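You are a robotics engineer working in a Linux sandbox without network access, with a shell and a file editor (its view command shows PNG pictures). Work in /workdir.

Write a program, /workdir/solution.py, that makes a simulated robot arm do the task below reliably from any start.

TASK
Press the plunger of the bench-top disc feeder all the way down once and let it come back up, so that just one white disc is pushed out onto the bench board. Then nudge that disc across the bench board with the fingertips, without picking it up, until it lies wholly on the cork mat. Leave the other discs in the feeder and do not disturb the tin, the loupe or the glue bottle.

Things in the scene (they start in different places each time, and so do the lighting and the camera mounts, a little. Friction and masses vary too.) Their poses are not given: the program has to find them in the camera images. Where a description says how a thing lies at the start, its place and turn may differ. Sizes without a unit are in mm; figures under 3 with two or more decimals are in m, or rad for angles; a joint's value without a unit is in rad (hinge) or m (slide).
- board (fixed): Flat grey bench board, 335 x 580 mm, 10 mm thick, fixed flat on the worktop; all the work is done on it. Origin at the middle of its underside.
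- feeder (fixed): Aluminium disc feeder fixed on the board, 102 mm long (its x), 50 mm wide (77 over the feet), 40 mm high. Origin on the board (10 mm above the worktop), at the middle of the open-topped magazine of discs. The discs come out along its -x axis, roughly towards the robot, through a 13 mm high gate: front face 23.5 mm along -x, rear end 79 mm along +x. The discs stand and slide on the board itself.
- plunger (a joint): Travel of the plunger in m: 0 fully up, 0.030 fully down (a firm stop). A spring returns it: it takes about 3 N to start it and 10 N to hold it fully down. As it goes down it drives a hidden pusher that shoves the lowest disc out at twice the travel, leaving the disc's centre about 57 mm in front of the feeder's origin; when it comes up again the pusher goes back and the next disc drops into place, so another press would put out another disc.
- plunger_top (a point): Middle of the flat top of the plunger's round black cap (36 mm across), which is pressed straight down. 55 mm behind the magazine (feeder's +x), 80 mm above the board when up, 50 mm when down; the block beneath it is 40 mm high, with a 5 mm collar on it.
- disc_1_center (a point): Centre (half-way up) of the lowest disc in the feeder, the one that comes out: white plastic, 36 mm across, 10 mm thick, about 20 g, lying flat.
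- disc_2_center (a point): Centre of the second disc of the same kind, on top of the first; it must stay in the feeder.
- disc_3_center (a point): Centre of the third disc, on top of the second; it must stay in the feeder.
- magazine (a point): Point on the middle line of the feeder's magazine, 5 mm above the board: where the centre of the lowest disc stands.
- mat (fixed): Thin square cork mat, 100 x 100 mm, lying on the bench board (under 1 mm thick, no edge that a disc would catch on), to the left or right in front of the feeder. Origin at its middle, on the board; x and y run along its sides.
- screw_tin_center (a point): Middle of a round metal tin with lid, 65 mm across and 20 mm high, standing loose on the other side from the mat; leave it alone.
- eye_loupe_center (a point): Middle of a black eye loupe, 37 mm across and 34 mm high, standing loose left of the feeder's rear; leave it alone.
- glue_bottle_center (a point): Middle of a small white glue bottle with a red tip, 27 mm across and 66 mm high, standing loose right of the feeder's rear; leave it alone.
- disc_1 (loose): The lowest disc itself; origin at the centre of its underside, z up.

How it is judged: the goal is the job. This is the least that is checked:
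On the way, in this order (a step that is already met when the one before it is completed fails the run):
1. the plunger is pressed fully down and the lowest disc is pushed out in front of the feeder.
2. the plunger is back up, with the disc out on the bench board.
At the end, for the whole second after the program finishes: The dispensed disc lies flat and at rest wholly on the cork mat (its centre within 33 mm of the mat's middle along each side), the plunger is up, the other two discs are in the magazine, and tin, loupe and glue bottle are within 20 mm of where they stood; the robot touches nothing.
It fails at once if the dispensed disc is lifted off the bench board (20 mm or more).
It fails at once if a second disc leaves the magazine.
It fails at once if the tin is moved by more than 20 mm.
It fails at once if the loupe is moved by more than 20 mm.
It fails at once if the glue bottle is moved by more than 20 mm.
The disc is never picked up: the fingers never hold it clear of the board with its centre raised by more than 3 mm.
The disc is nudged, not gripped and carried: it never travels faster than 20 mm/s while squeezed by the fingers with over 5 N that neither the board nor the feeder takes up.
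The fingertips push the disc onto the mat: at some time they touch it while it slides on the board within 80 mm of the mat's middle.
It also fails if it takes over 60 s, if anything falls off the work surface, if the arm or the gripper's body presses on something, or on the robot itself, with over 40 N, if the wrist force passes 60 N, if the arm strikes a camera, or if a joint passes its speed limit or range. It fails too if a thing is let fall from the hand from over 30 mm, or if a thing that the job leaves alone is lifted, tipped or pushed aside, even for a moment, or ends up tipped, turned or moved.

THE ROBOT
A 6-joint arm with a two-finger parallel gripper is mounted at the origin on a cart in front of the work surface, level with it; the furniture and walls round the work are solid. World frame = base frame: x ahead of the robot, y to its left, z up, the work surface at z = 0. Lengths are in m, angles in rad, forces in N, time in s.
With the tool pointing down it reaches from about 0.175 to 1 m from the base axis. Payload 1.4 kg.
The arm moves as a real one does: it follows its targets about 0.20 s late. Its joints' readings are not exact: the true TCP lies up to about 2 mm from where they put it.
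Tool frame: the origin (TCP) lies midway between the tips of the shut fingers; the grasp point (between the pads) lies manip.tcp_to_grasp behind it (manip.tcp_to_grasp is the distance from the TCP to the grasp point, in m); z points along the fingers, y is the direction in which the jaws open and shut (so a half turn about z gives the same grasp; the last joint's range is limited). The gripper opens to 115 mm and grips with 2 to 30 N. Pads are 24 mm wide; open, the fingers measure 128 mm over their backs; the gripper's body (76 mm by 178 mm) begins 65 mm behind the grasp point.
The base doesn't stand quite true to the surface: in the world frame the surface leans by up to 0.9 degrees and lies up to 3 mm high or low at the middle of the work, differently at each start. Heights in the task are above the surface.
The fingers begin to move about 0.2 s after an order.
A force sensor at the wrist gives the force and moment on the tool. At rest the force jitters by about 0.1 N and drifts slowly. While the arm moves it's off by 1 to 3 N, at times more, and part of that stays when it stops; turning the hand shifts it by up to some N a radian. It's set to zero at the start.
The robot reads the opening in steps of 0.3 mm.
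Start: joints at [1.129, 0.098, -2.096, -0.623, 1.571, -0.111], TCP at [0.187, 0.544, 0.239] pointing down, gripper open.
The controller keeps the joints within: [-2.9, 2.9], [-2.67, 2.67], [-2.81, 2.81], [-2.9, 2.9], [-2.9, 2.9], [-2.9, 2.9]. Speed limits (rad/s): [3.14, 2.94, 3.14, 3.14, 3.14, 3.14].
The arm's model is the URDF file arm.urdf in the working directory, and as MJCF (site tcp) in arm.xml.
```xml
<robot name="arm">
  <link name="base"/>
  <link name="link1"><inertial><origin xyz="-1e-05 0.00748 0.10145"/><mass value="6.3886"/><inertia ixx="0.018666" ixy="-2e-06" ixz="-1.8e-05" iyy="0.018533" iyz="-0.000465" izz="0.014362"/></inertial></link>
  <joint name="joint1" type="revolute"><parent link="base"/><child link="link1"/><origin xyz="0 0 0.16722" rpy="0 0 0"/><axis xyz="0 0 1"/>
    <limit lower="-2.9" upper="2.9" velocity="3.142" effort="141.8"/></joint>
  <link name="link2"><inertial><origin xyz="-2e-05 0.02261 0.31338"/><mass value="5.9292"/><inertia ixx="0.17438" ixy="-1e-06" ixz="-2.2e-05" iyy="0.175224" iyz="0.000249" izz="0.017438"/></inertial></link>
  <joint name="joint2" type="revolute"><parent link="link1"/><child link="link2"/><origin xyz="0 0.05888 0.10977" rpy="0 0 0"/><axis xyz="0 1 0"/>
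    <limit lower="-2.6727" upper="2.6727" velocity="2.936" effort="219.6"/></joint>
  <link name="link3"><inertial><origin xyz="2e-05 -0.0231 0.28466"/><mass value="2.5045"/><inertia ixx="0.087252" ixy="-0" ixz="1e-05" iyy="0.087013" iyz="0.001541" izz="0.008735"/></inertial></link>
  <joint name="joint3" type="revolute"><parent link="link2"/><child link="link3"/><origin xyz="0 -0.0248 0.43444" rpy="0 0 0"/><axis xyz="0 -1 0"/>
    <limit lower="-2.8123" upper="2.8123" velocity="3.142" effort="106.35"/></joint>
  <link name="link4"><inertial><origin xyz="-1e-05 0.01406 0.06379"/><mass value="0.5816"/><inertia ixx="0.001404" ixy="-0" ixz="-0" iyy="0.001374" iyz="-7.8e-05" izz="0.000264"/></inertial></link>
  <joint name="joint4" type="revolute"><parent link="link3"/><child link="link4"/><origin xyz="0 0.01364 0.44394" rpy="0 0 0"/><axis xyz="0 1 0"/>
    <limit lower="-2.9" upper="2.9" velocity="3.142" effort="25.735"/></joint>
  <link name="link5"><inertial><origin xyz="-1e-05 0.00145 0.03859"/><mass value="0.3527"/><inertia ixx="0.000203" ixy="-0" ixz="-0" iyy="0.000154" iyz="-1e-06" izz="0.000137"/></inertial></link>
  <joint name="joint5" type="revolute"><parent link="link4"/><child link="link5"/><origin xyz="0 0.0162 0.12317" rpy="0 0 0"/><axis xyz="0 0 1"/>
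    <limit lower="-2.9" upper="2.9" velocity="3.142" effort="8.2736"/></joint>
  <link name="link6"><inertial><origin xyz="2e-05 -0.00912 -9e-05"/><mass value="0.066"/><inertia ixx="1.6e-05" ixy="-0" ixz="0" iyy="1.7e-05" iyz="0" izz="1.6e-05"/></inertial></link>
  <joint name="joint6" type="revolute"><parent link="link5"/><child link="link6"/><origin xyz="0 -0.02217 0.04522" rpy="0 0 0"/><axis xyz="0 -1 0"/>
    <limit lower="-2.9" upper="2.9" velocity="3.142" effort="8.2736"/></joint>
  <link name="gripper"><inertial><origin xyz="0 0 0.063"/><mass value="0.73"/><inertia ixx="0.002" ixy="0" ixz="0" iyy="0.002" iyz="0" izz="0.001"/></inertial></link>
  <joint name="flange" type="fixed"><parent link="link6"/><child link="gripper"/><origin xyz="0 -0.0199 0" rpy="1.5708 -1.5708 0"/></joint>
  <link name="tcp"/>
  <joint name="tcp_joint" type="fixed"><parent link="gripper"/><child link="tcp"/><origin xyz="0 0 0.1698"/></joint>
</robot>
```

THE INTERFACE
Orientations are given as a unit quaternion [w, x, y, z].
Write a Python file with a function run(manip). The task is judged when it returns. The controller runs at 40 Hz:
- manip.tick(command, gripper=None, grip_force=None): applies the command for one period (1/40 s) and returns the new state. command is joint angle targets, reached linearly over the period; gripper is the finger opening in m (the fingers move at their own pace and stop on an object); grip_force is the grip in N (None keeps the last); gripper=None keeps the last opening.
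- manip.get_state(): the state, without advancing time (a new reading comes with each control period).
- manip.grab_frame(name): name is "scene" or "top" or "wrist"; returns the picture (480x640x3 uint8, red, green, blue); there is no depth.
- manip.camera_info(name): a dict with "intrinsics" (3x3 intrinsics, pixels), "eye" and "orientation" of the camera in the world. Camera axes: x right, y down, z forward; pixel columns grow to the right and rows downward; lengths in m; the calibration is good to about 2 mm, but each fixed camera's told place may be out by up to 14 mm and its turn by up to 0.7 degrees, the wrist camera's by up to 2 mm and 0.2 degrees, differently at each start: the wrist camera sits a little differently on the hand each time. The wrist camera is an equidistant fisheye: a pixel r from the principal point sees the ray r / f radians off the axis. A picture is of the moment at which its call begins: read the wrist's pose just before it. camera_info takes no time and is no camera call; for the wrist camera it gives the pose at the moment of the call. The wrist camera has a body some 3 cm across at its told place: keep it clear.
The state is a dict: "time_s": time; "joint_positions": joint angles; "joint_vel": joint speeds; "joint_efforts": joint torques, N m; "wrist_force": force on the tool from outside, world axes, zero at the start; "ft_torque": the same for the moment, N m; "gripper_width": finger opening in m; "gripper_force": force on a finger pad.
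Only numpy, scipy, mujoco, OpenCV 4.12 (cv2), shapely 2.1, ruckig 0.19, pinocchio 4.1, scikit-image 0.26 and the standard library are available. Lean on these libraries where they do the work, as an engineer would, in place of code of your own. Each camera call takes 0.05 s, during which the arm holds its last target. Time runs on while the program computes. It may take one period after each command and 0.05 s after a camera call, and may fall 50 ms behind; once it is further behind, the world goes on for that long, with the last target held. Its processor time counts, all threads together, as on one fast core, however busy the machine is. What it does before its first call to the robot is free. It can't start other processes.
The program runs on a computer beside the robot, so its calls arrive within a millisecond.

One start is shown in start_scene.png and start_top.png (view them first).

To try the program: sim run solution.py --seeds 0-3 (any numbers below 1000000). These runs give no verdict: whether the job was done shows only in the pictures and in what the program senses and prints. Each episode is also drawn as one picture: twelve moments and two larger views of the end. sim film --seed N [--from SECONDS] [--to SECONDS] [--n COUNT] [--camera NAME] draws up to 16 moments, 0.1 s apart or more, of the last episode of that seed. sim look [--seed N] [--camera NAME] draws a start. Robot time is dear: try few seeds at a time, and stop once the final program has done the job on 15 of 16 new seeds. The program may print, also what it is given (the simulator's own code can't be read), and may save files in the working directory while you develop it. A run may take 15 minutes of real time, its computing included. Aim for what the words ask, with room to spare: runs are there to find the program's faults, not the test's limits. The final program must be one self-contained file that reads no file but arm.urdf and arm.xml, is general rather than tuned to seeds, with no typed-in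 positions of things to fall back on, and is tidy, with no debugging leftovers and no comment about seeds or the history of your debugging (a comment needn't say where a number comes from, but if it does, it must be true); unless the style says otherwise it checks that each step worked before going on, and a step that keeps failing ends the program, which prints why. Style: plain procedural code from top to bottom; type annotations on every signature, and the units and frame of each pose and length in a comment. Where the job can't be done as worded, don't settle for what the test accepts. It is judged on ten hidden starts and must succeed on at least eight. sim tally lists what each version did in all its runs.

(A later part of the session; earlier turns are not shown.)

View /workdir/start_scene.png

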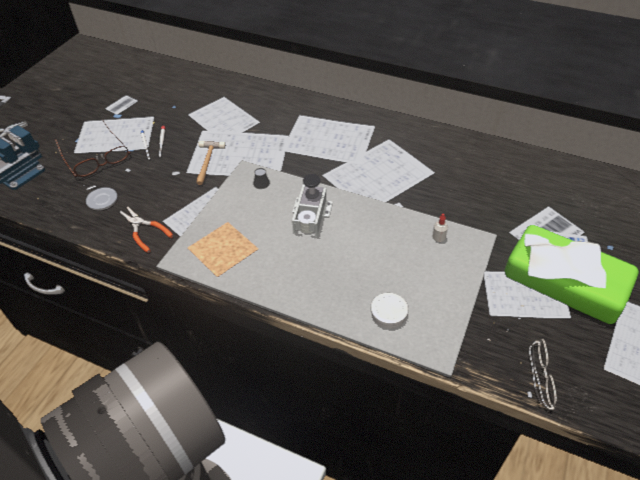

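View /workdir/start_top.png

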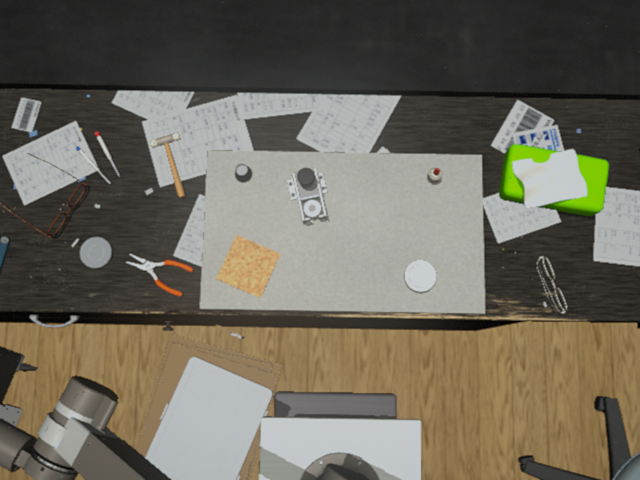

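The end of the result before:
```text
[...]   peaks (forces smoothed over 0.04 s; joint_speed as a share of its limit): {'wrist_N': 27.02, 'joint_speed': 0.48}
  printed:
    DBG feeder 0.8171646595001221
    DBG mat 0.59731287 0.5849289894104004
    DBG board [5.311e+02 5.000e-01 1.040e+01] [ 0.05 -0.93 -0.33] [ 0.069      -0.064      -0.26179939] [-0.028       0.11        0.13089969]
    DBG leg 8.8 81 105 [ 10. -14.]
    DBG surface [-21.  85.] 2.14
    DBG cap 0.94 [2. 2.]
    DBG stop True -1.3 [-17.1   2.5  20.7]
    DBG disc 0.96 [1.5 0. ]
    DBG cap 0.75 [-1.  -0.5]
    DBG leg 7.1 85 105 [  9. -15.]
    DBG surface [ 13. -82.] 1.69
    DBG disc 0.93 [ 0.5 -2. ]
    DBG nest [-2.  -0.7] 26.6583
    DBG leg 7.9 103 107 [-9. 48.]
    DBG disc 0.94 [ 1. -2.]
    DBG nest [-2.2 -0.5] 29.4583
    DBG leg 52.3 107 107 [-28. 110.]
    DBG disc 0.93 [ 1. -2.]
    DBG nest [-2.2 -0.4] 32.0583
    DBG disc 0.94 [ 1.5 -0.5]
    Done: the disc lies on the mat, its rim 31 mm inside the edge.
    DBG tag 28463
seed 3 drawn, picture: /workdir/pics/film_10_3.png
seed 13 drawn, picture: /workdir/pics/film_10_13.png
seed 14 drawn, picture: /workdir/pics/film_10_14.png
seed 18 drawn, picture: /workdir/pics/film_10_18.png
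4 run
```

```bash
cd /workdir; python -c "
import cv2,numpy as np,pickle
cv2.imwrite('m.png',np.vstack([cv2.imread(f'pics/film_10_{s}.png')[675:] for s in (3,13,14,18)]))
np.set_printoptions(precision=1,suppress=True)
for t in (26826,8998,82131,28463):
  D,L=pickle.load(open(f'dev/r_{t}.pkl','rb')); F=np.linalg.norm(L[:,7:],axis=1); on=np.diff(np.r_[0,F>4.5,0].astype(int)); 
  print(t,[(round(L[a,0],1),round(L[b-1,0],1),round(F[a:b].max(),1)) for a,b in zip(np.where(on>0)[0],np.where(on<0)[0])])
" | sed 's/np.float64//g'; sim film --seed 18 --from 21 --to 28 --n 8 --camera scene;sim film --seed 18 --from 12 --to 32 --n 12 --camera wrist
```

View /workdir/m.png

```text
26826 [((9.2), (9.4), (15.5)), ((14.5), (18.4), (31.6)), ((24.2), (24.3), (10.0))]
8998 [((5.2), (5.2), (4.9)), ((6.2), (6.2), (4.6)), ((6.5), (6.5), (4.5)), ((9.6), (9.7), (12.7)), ((10.6), (10.6), (4.6)), ((11.9), (12.0), (4.9)), ((12.1), (12.1), (4.7)), ((12.2), (12.2), (5.0)), ((12.5), (12.5), (4.8)), ((13.8), (13.8), (4.7)), ((14.6), (14.6), (4.5)), ((14.6), (14.6), (4.6)), ((15.0), (19.3), (24.6)), ((20.0), (20.0), (4.6)), ((20.3), (20.3), (4.6)), ((20.4), (20.4), (4.7)), ((20.4), (20.6), (5.3)), ((22.1), (22.1), (4.6)), ((22.2), (22.2), (5.1)), ((25.2), (25.3), (9.5)), ((34.2), (34.2), (4.8)), ((35.0), (35.0), (4.7))]
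82131 [((8.7), (8.8), (12.3)), ((13.6), (13.6), (4.8)), ((13.7), (17.7), (30.3)), ((23.8), (23.9), (9.7))]
28463 [((9.4), (9.5), (12.7)), ((14.5), (14.5), (4.5)), ((14.6), (18.6), (27.1)), ((24.7), (24.8), (9.4))]
picture: /workdir/pics/part_0_18.png
picture: /workdir/pics/part_1_18.png
```

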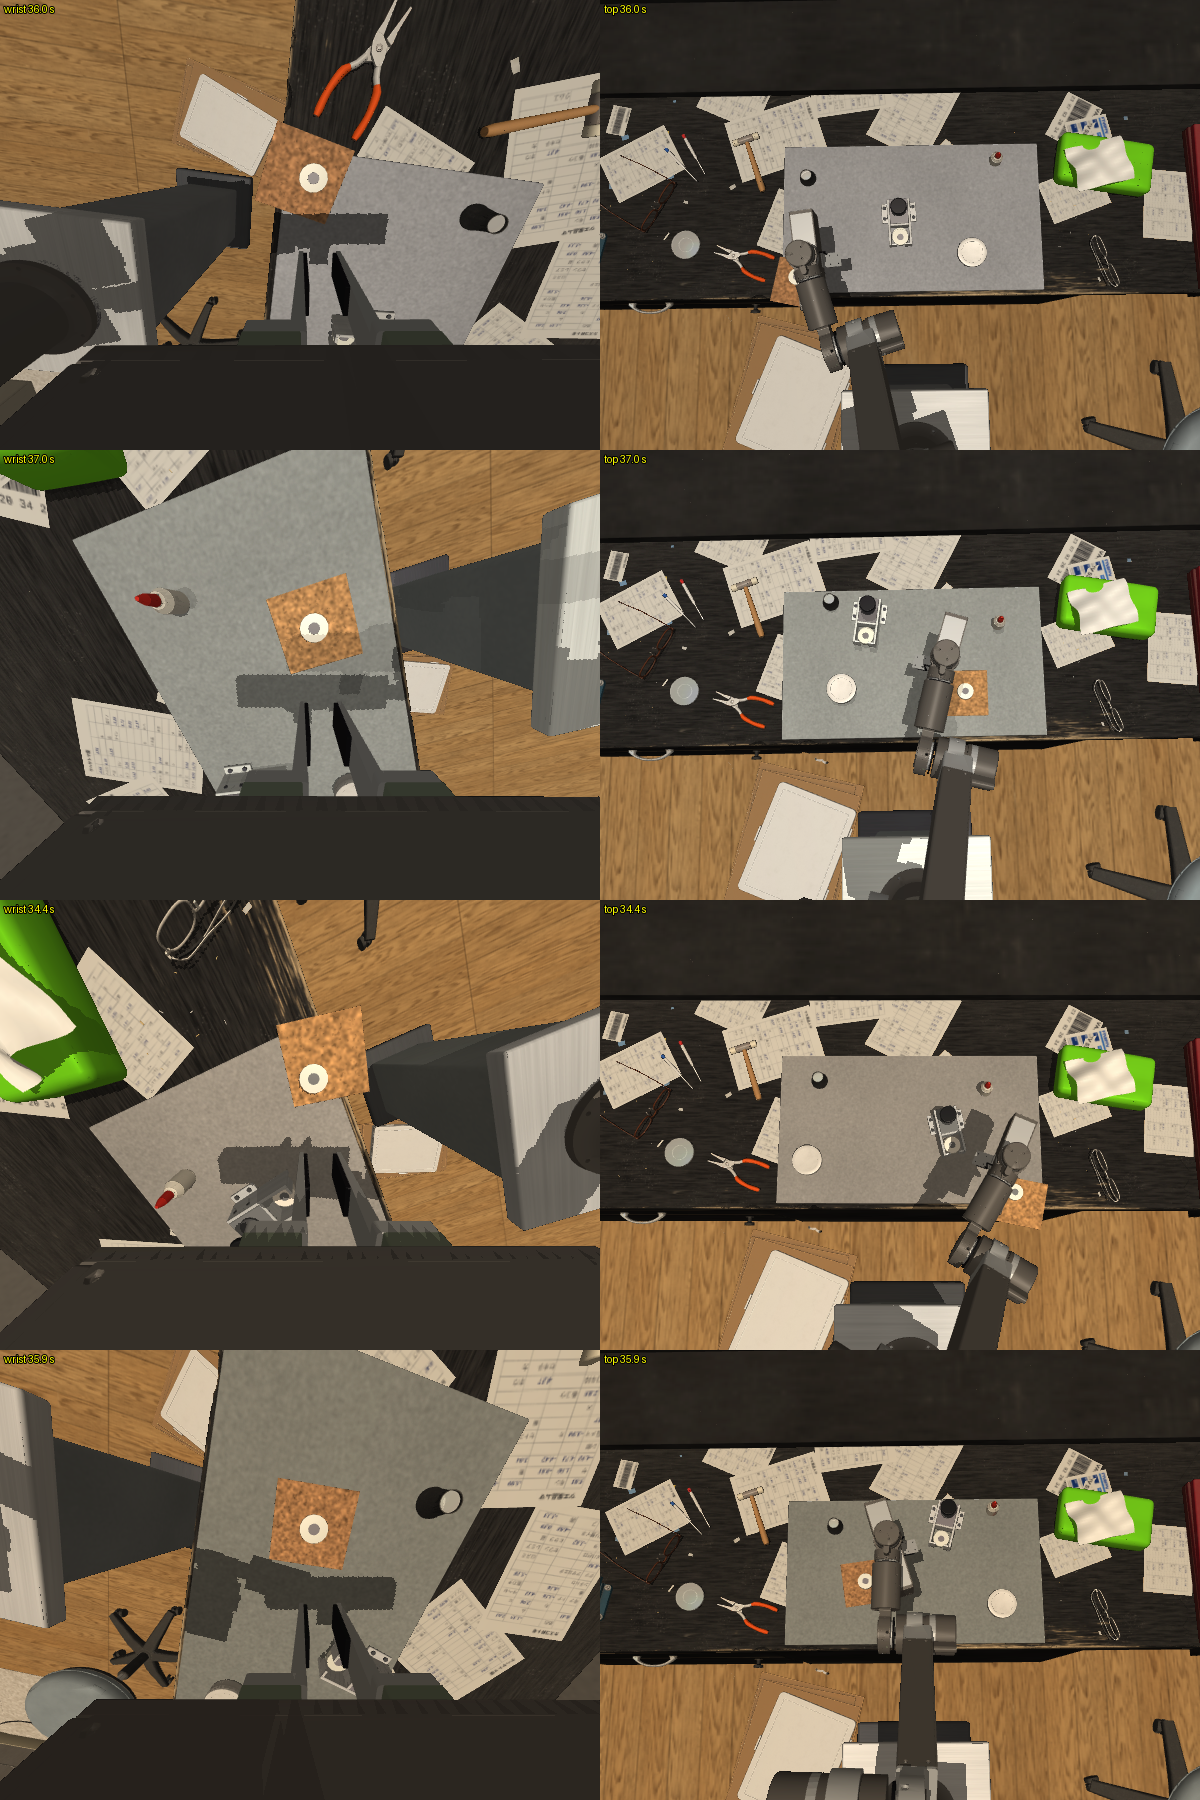

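View /workdir/pics/part_1_18.png

```bash
cd /workdir; sed -n '/^def plan_leg/,$p' solution.py; python -c "
import pickle,numpy as np
for t in (26826,8998,82131,28463):
  D,L=pickle.load(open(f'dev/r_{t}.pkl','rb'))
  dz=np.diff(L[:,3]); c=np.abs(dz+.0001)<3e-6; e=np.diff(np.r_[0,c,0].astype(int))
  for a,b in zip(np.where(e>0)[0],np.where(e<0)[0]):
    if b-a>20 and L[a,3]<.04: print(t,round(L[a,0],1),np.round((L[a:b-3,9]-L[a-3:a+1,9].mean()).max(),2))
  m=(L[:,3]<.024)&(L[:,0]>25.5); print(' push z err',np.percentile((L[m,6]-L[m,3])*1e3,[3,50,100]).round(2))
"
```

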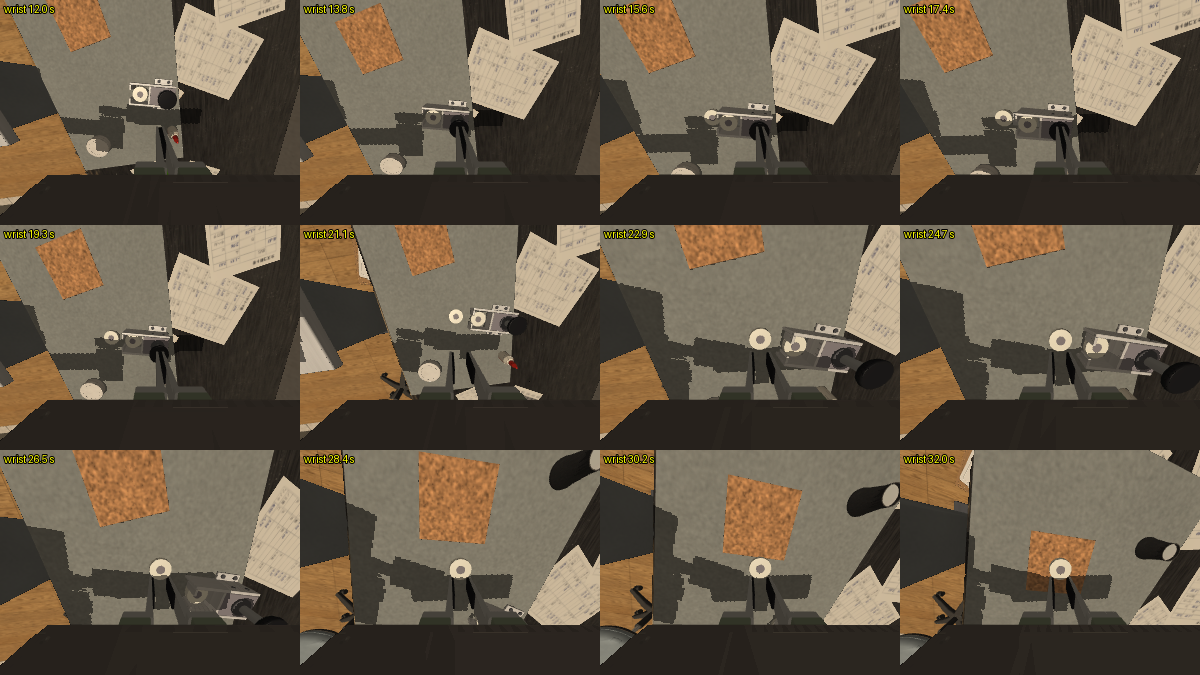

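```text
def plan_leg(layout: Layout, disc: np.ndarray, goal: np.ndarray,
             last_yaw: float | None) -> tuple[float, np.ndarray]:
    """The next push: the hand's yaw (rad) and where the disc ends (m), in the board frame.

    It is the push most nearly towards the goal that keeps fingers and disc clear of all else,
    or failing that the one with most room. last_yaw is the hand's yaw if it is already down
    behind the disc and has to swing round it.
    """
    feeder = [Polygon(corners(part, layout.feeder[:2], layout.feeder[2]))
              for part in (FEEDER_BODY, FEEDER_FEET)]
    obstacles = unary_union([*feeder, layout.bystanders])
    direct, distance = bearing(goal - disc), float(np.linalg.norm(goal - disc))
    options = []
    for offset in sorted(np.radians(np.arange(-100, 101, 4)), key=abs):
        yaw = wrap(direct + offset)
        if max(abs(yaw), abs(yaw - bearing(disc - layout.base))) > MAX_TWIST:
            continue
        if abs(offset) <= MAX_SLANT:
            end = disc + (goal - disc) / max(np.ceil(distance / LONG_LEG), 1)
        else:
            end = disc + min(SHORT_LEG, distance) * heading(yaw - np.sign(offset) * MAX_SLANT)
        swing = [yaw] if last_yaw is None else np.linspace(last_yaw, yaw, 6)[1:]
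        outlines = [corners(FINGERS, disc - (NEST + STANDOFF) * heading(a), a) for a in swing]
        stroke = np.vstack([outlines[-1], corners(FINGERS, end - NEST * heading(yaw), yaw)])
        swept = unary_union([*map(Polygon, outlines), MultiPoint(stroke).convex_hull,
                             MultiPoint([disc, end]).convex_hull.buffer(DISC_RADIUS)])
        room = swept.distance(obstacles)
        if (np.abs(end) < BOARD_HALF - 0.005).all():
            options.append((room, yaw, end))
            if room >= CLEARANCE:
                break
    room, yaw, end = max(options, key=lambda option: option[0], default=(0.0, 0.0, disc))
    print("DBG leg", round(room * 1e3, 1), round(np.degrees(yaw)), round(np.degrees(direct)), np.round(end * 1e3))
    if room < 0.002:
        raise StepFailed("there is no room to push the disc towards the mat")
    return yaw, end


# ---------------------------------------------------------------- steps

def survey(arm: Arm) -> tuple[np.ndarray, Layout]:
    """The board's pose (m, world) by the wrist camera, and the layout by the top camera."""
    top = take_view(arm.manip, "top")
    rough = fit_board(top, search_board(top))
    layout = find_layout(top, rough)
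    for attempt in range(TRIES):
        move(arm, hand_pose(rough, np.array([0.0, 0.02 * attempt]), SURVEY_HEIGHT + 0.02 * attempt, 0), 0.35)
        hold(arm, 0.4)
        view = take_view(arm.manip, "wrist")
        DBG.append(("survey", view, top))
        try:
            return fit_board(view, search_board(view)), layout
        except StepFailed as failure:
            print(f"Looking again: {failure}.")
    raise StepFailed("the wrist camera did not find the board")


def look_from_above(arm: Arm, board: np.ndarray, xy: np.ndarray, yaw: float, attempt: int) -> View:
    """A wrist picture from about over xy (m, board frame); yaw (rad) is the hand's.

    Each further attempt stands a little differently, which moves the hand's shadow.
    """
    back = 0.065 + 0.015 * attempt
    move(arm, hand_pose(board, xy - back * heading(yaw), TRAVEL_HEIGHT + 0.015 * attempt, yaw))
    hold(arm, 0.35)
    return take_view(arm.manip, "wrist")


def locate(arm: Arm, board: np.ndarray, near: np.ndarray, reach: float, yaw: float,
           thing: str) -> np.ndarray:
    """Centre (m, board frame) of the "disc" or "cap" within reach (m) of near, seen from above."""
    for attempt in range(TRIES):
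        view = look_from_above(arm, board, near, yaw, attempt)
        xy = find_circle(view, board, near, reach, thing)
        if xy is not None:
            return xy
    raise StepFailed(f"the {thing} is not where it should be")


def press_plunger(arm: Arm, board: np.ndarray, cap: np.ndarray, yaw: float, surface: float) -> None:
    """Press the cap to its stop, once, with the shut fingers, and let it up again.

    The cap's xy (m), the hand's yaw (rad) and the felt surface's z (m) are in the board frame.
    """
    up, down = surface + CAP_UP, surface + CAP_DOWN
    move(arm, hand_pose(board, cap, TRAVEL_HEIGHT, yaw))
    await_opening(arm, 0.0)
    rise(arm, board, up + 0.008)
    firm = hold(arm, 0.3)[2] + STOP_FORCE
    stopped = (creep_down(arm, board, down + 0.005, 0.020, firm)
               or creep_down(arm, board, down - 0.010, CREEP_SPEED, firm))
    hold(arm, 0.3)
    short = measured_height(arm, board) - down
    print("DBG stop", stopped, round(short * 1e3, 1), hold(arm, 0.1).round(1))
    rise(arm, board, up + 0.008, 0.035, limit=np.inf)
    rise(arm, board, TRAVEL_HEIGHT)
    if not stopped or abs(short) > 0.006:
        raise StepFailed(f"the press ended {short * 1e3:.0f} mm above the plunger's expected stop")


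def feel_board(arm: Arm, board: np.ndarray, xy: np.ndarray, yaw: float, lean: float,
               expected: float, doubt: float) -> float:
    """Touch the board lightly at xy and return its z there, which must be expected +- doubt.

    Lengths (m) and the hand's yaw and lean (rad) are in the board frame. The fingertips end at
    their pushing height.
    """
    move(arm, hand_pose(board, xy, TRAVEL_HEIGHT, yaw, lean))
    await_opening(arm, PUSH_OPENING)
    rise(arm, board, 0.030)
    tip_drop = TIP_HALF_SPAN * abs(np.sin(lean))
    rise(arm, board, expected + doubt + tip_drop, 0.05)
    touch = hold(arm, 0.3)[2] + TOUCH_FORCE
    if not creep_down(arm, board, expected - doubt, CREEP_SPEED, touch):
        raise StepFailed("the board was not felt")
    surface = measured_height(arm, board) - tip_drop
    command(arm, hand_pose(board, xy, surface + tip_drop + 0.002, yaw, lean))
    rise(arm, board, surface + PUSH_HEIGHT, limit=np.inf)
    print("DBG surface", np.round(xy * 1e3), round(surface * 1e3, 2))
    if surface > expected + doubt:
        raise StepFailed("the fingertips came down on something other than the board")
    return surface


def nudge(arm: Arm, board: np.ndarray, layout: Layout, disc: np.ndarray, goal: np.ndarray,
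          goal_surface: float) -> tuple[np.ndarray, float]:
    """Come down behind the disc and push it until it is at the goal or has left the fingertips.

    disc and goal (m) and the surface's z at the goal (m) are in the board frame. Returns where
    the disc should now be (m) and the hand's yaw (rad), with the hand raised.
    """
    yaw, end = plan_leg(layout, disc, goal, None)
    lean = PUSH_LEAN * np.sign(np.sin(layout.feeder[2] - yaw))
    start = disc - (NEST + STANDOFF) * heading(yaw)
    start_surface = feel_board(arm, board, start, yaw, lean, goal_surface, 0.005)

    def behind(xy: np.ndarray, gap: float) -> np.ndarray:
        """Tool pose (m, world) with the fingertips gap (m) behind a disc at xy (m, board frame)."""
        tcp = xy - (NEST + gap) * heading(yaw)
        progress = (tcp - start) @ (goal - start) / ((goal - start) @ (goal - start))
        surface = np.interp(progress, [0, 1], [start_surface, goal_surface])
        return hand_pose(board, tcp, surface + PUSH_HEIGHT, yaw, lean)

    while True:
        move(arm, behind(end, 0), PUSH_SPEED)
        hold(arm, 0.4)
        seen = find_circle(take_view(arm.manip, "wrist"), board, end, 0.020, "disc")
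        if seen is not None: print("DBG nest", np.round(turn(seen - end, -yaw) * 1e3, 1), arm.manip.get_state()["time_s"])
        if seen is None or np.linalg.norm(seen - end) > 0.008:
            break
        if np.linalg.norm(end - goal) < 0.001 or arm.manip.get_state()["time_s"] > TIME_LIMIT:
            break
        disc = end
        last_yaw = yaw
        yaw, end = plan_leg(layout, disc, goal, last_yaw)
        if abs(yaw - last_yaw) > 0.02:
            move(arm, behind(disc, 0.002), PUSH_SPEED)
    move(arm, behind(end, STANDOFF), PUSH_SPEED)
    rise(arm, board, TRAVEL_HEIGHT)
    return end, yaw


def do_job(arm: Arm) -> None:
    """The whole job; positions are in m and yaws in rad, in the board frame."""
    board, layout = survey(arm)
    print("DBG board", np.round(board[:3, 3] * 1e3, 1), np.round(np.degrees(Rotation.from_matrix(board[:3, :3]).as_rotvec()), 2), layout.feeder, layout.mat)
    origin, axis = layout.feeder[:2], heading(layout.feeder[2])
    outlet = origin + OUTLET_X * axis
    goal = choose_goal(layout.mat)
    yaw, _ = plan_leg(layout, outlet, goal, None)

    set_opening(arm, PUSH_OPENING)
    last_stand = goal - NEST * heading(bearing(goal - outlet))
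    goal_surface = feel_board(arm, board, last_stand, yaw, 0.0, 0.0, 0.012)
    rise(arm, board, TRAVEL_HEIGHT)

    set_opening(arm, 0.0)
    cap = locate(arm, board, origin + CAP_X * axis, 0.012, yaw, "cap")
    press_plunger(arm, board, cap, yaw, goal_surface)

    set_opening(arm, PUSH_OPENING)
    disc = locate(arm, board, outlet, 0.025, yaw, "disc")
    if find_circle(take_view(arm.manip, "wrist"), board, cap, 0.008, "cap") is None:
        locate(arm, board, cap, 0.008, yaw, "cap")
    layout = layout._replace(feeder=np.r_[cap - CAP_X * heading(bearing(cap - disc)), bearing(cap - disc)])

    for _ in range(TRIES):
        expected, yaw = nudge(arm, board, layout, disc, goal, goal_surface)
        disc = locate(arm, board, expected, 0.040, yaw, "disc")
        margin = float(mat_margin(layout.mat, disc))
        if margin > 0.5 * mat_margin(layout.mat, goal):
            print(f"Done: the disc lies on the mat, its rim {margin * 1e3:.0f} mm inside the edge.")
            return
        if arm.manip.get_state()["time_s"] > TIME_LIMIT - 6:
            break
    raise StepFailed("the disc could not be brought well onto the mat")


DBG, LOG = [], []


def run(manip: Any) -> None:
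    """Entry point."""
    arm = Arm(manip, np.array(manip.get_state()["joint_positions"], dtype=float))
    try:
        do_job(arm)
    except StepFailed as failure:
        print(f"Stopped: {failure}.")
    hold(arm, 0.3)
    import pickle; tag = int(DBG[0][2].image.sum() % 100000); print("DBG tag", tag)
    pickle.dump(([tuple(tuple(x) if isinstance(x, View) else x for x in e) for e in DBG], np.array(LOG)), open(f"dev/r_{tag}.pkl", "wb"))
26826 6.8 0.12
26826 22.8 0.2
 push z err [-0.37 -0.01  0.37]
8998 7.2 0.3
8998 23.6 0.05
 push z err [-0.32  0.    0.05]
82131 6.6 0.36
82131 22.2 0.38
 push z err [-0.62 -0.01  0.98]
28463 6.7 0.08
28463 23.1 0.14
 push z err [-0.78 -0.01  1.2 ]
```

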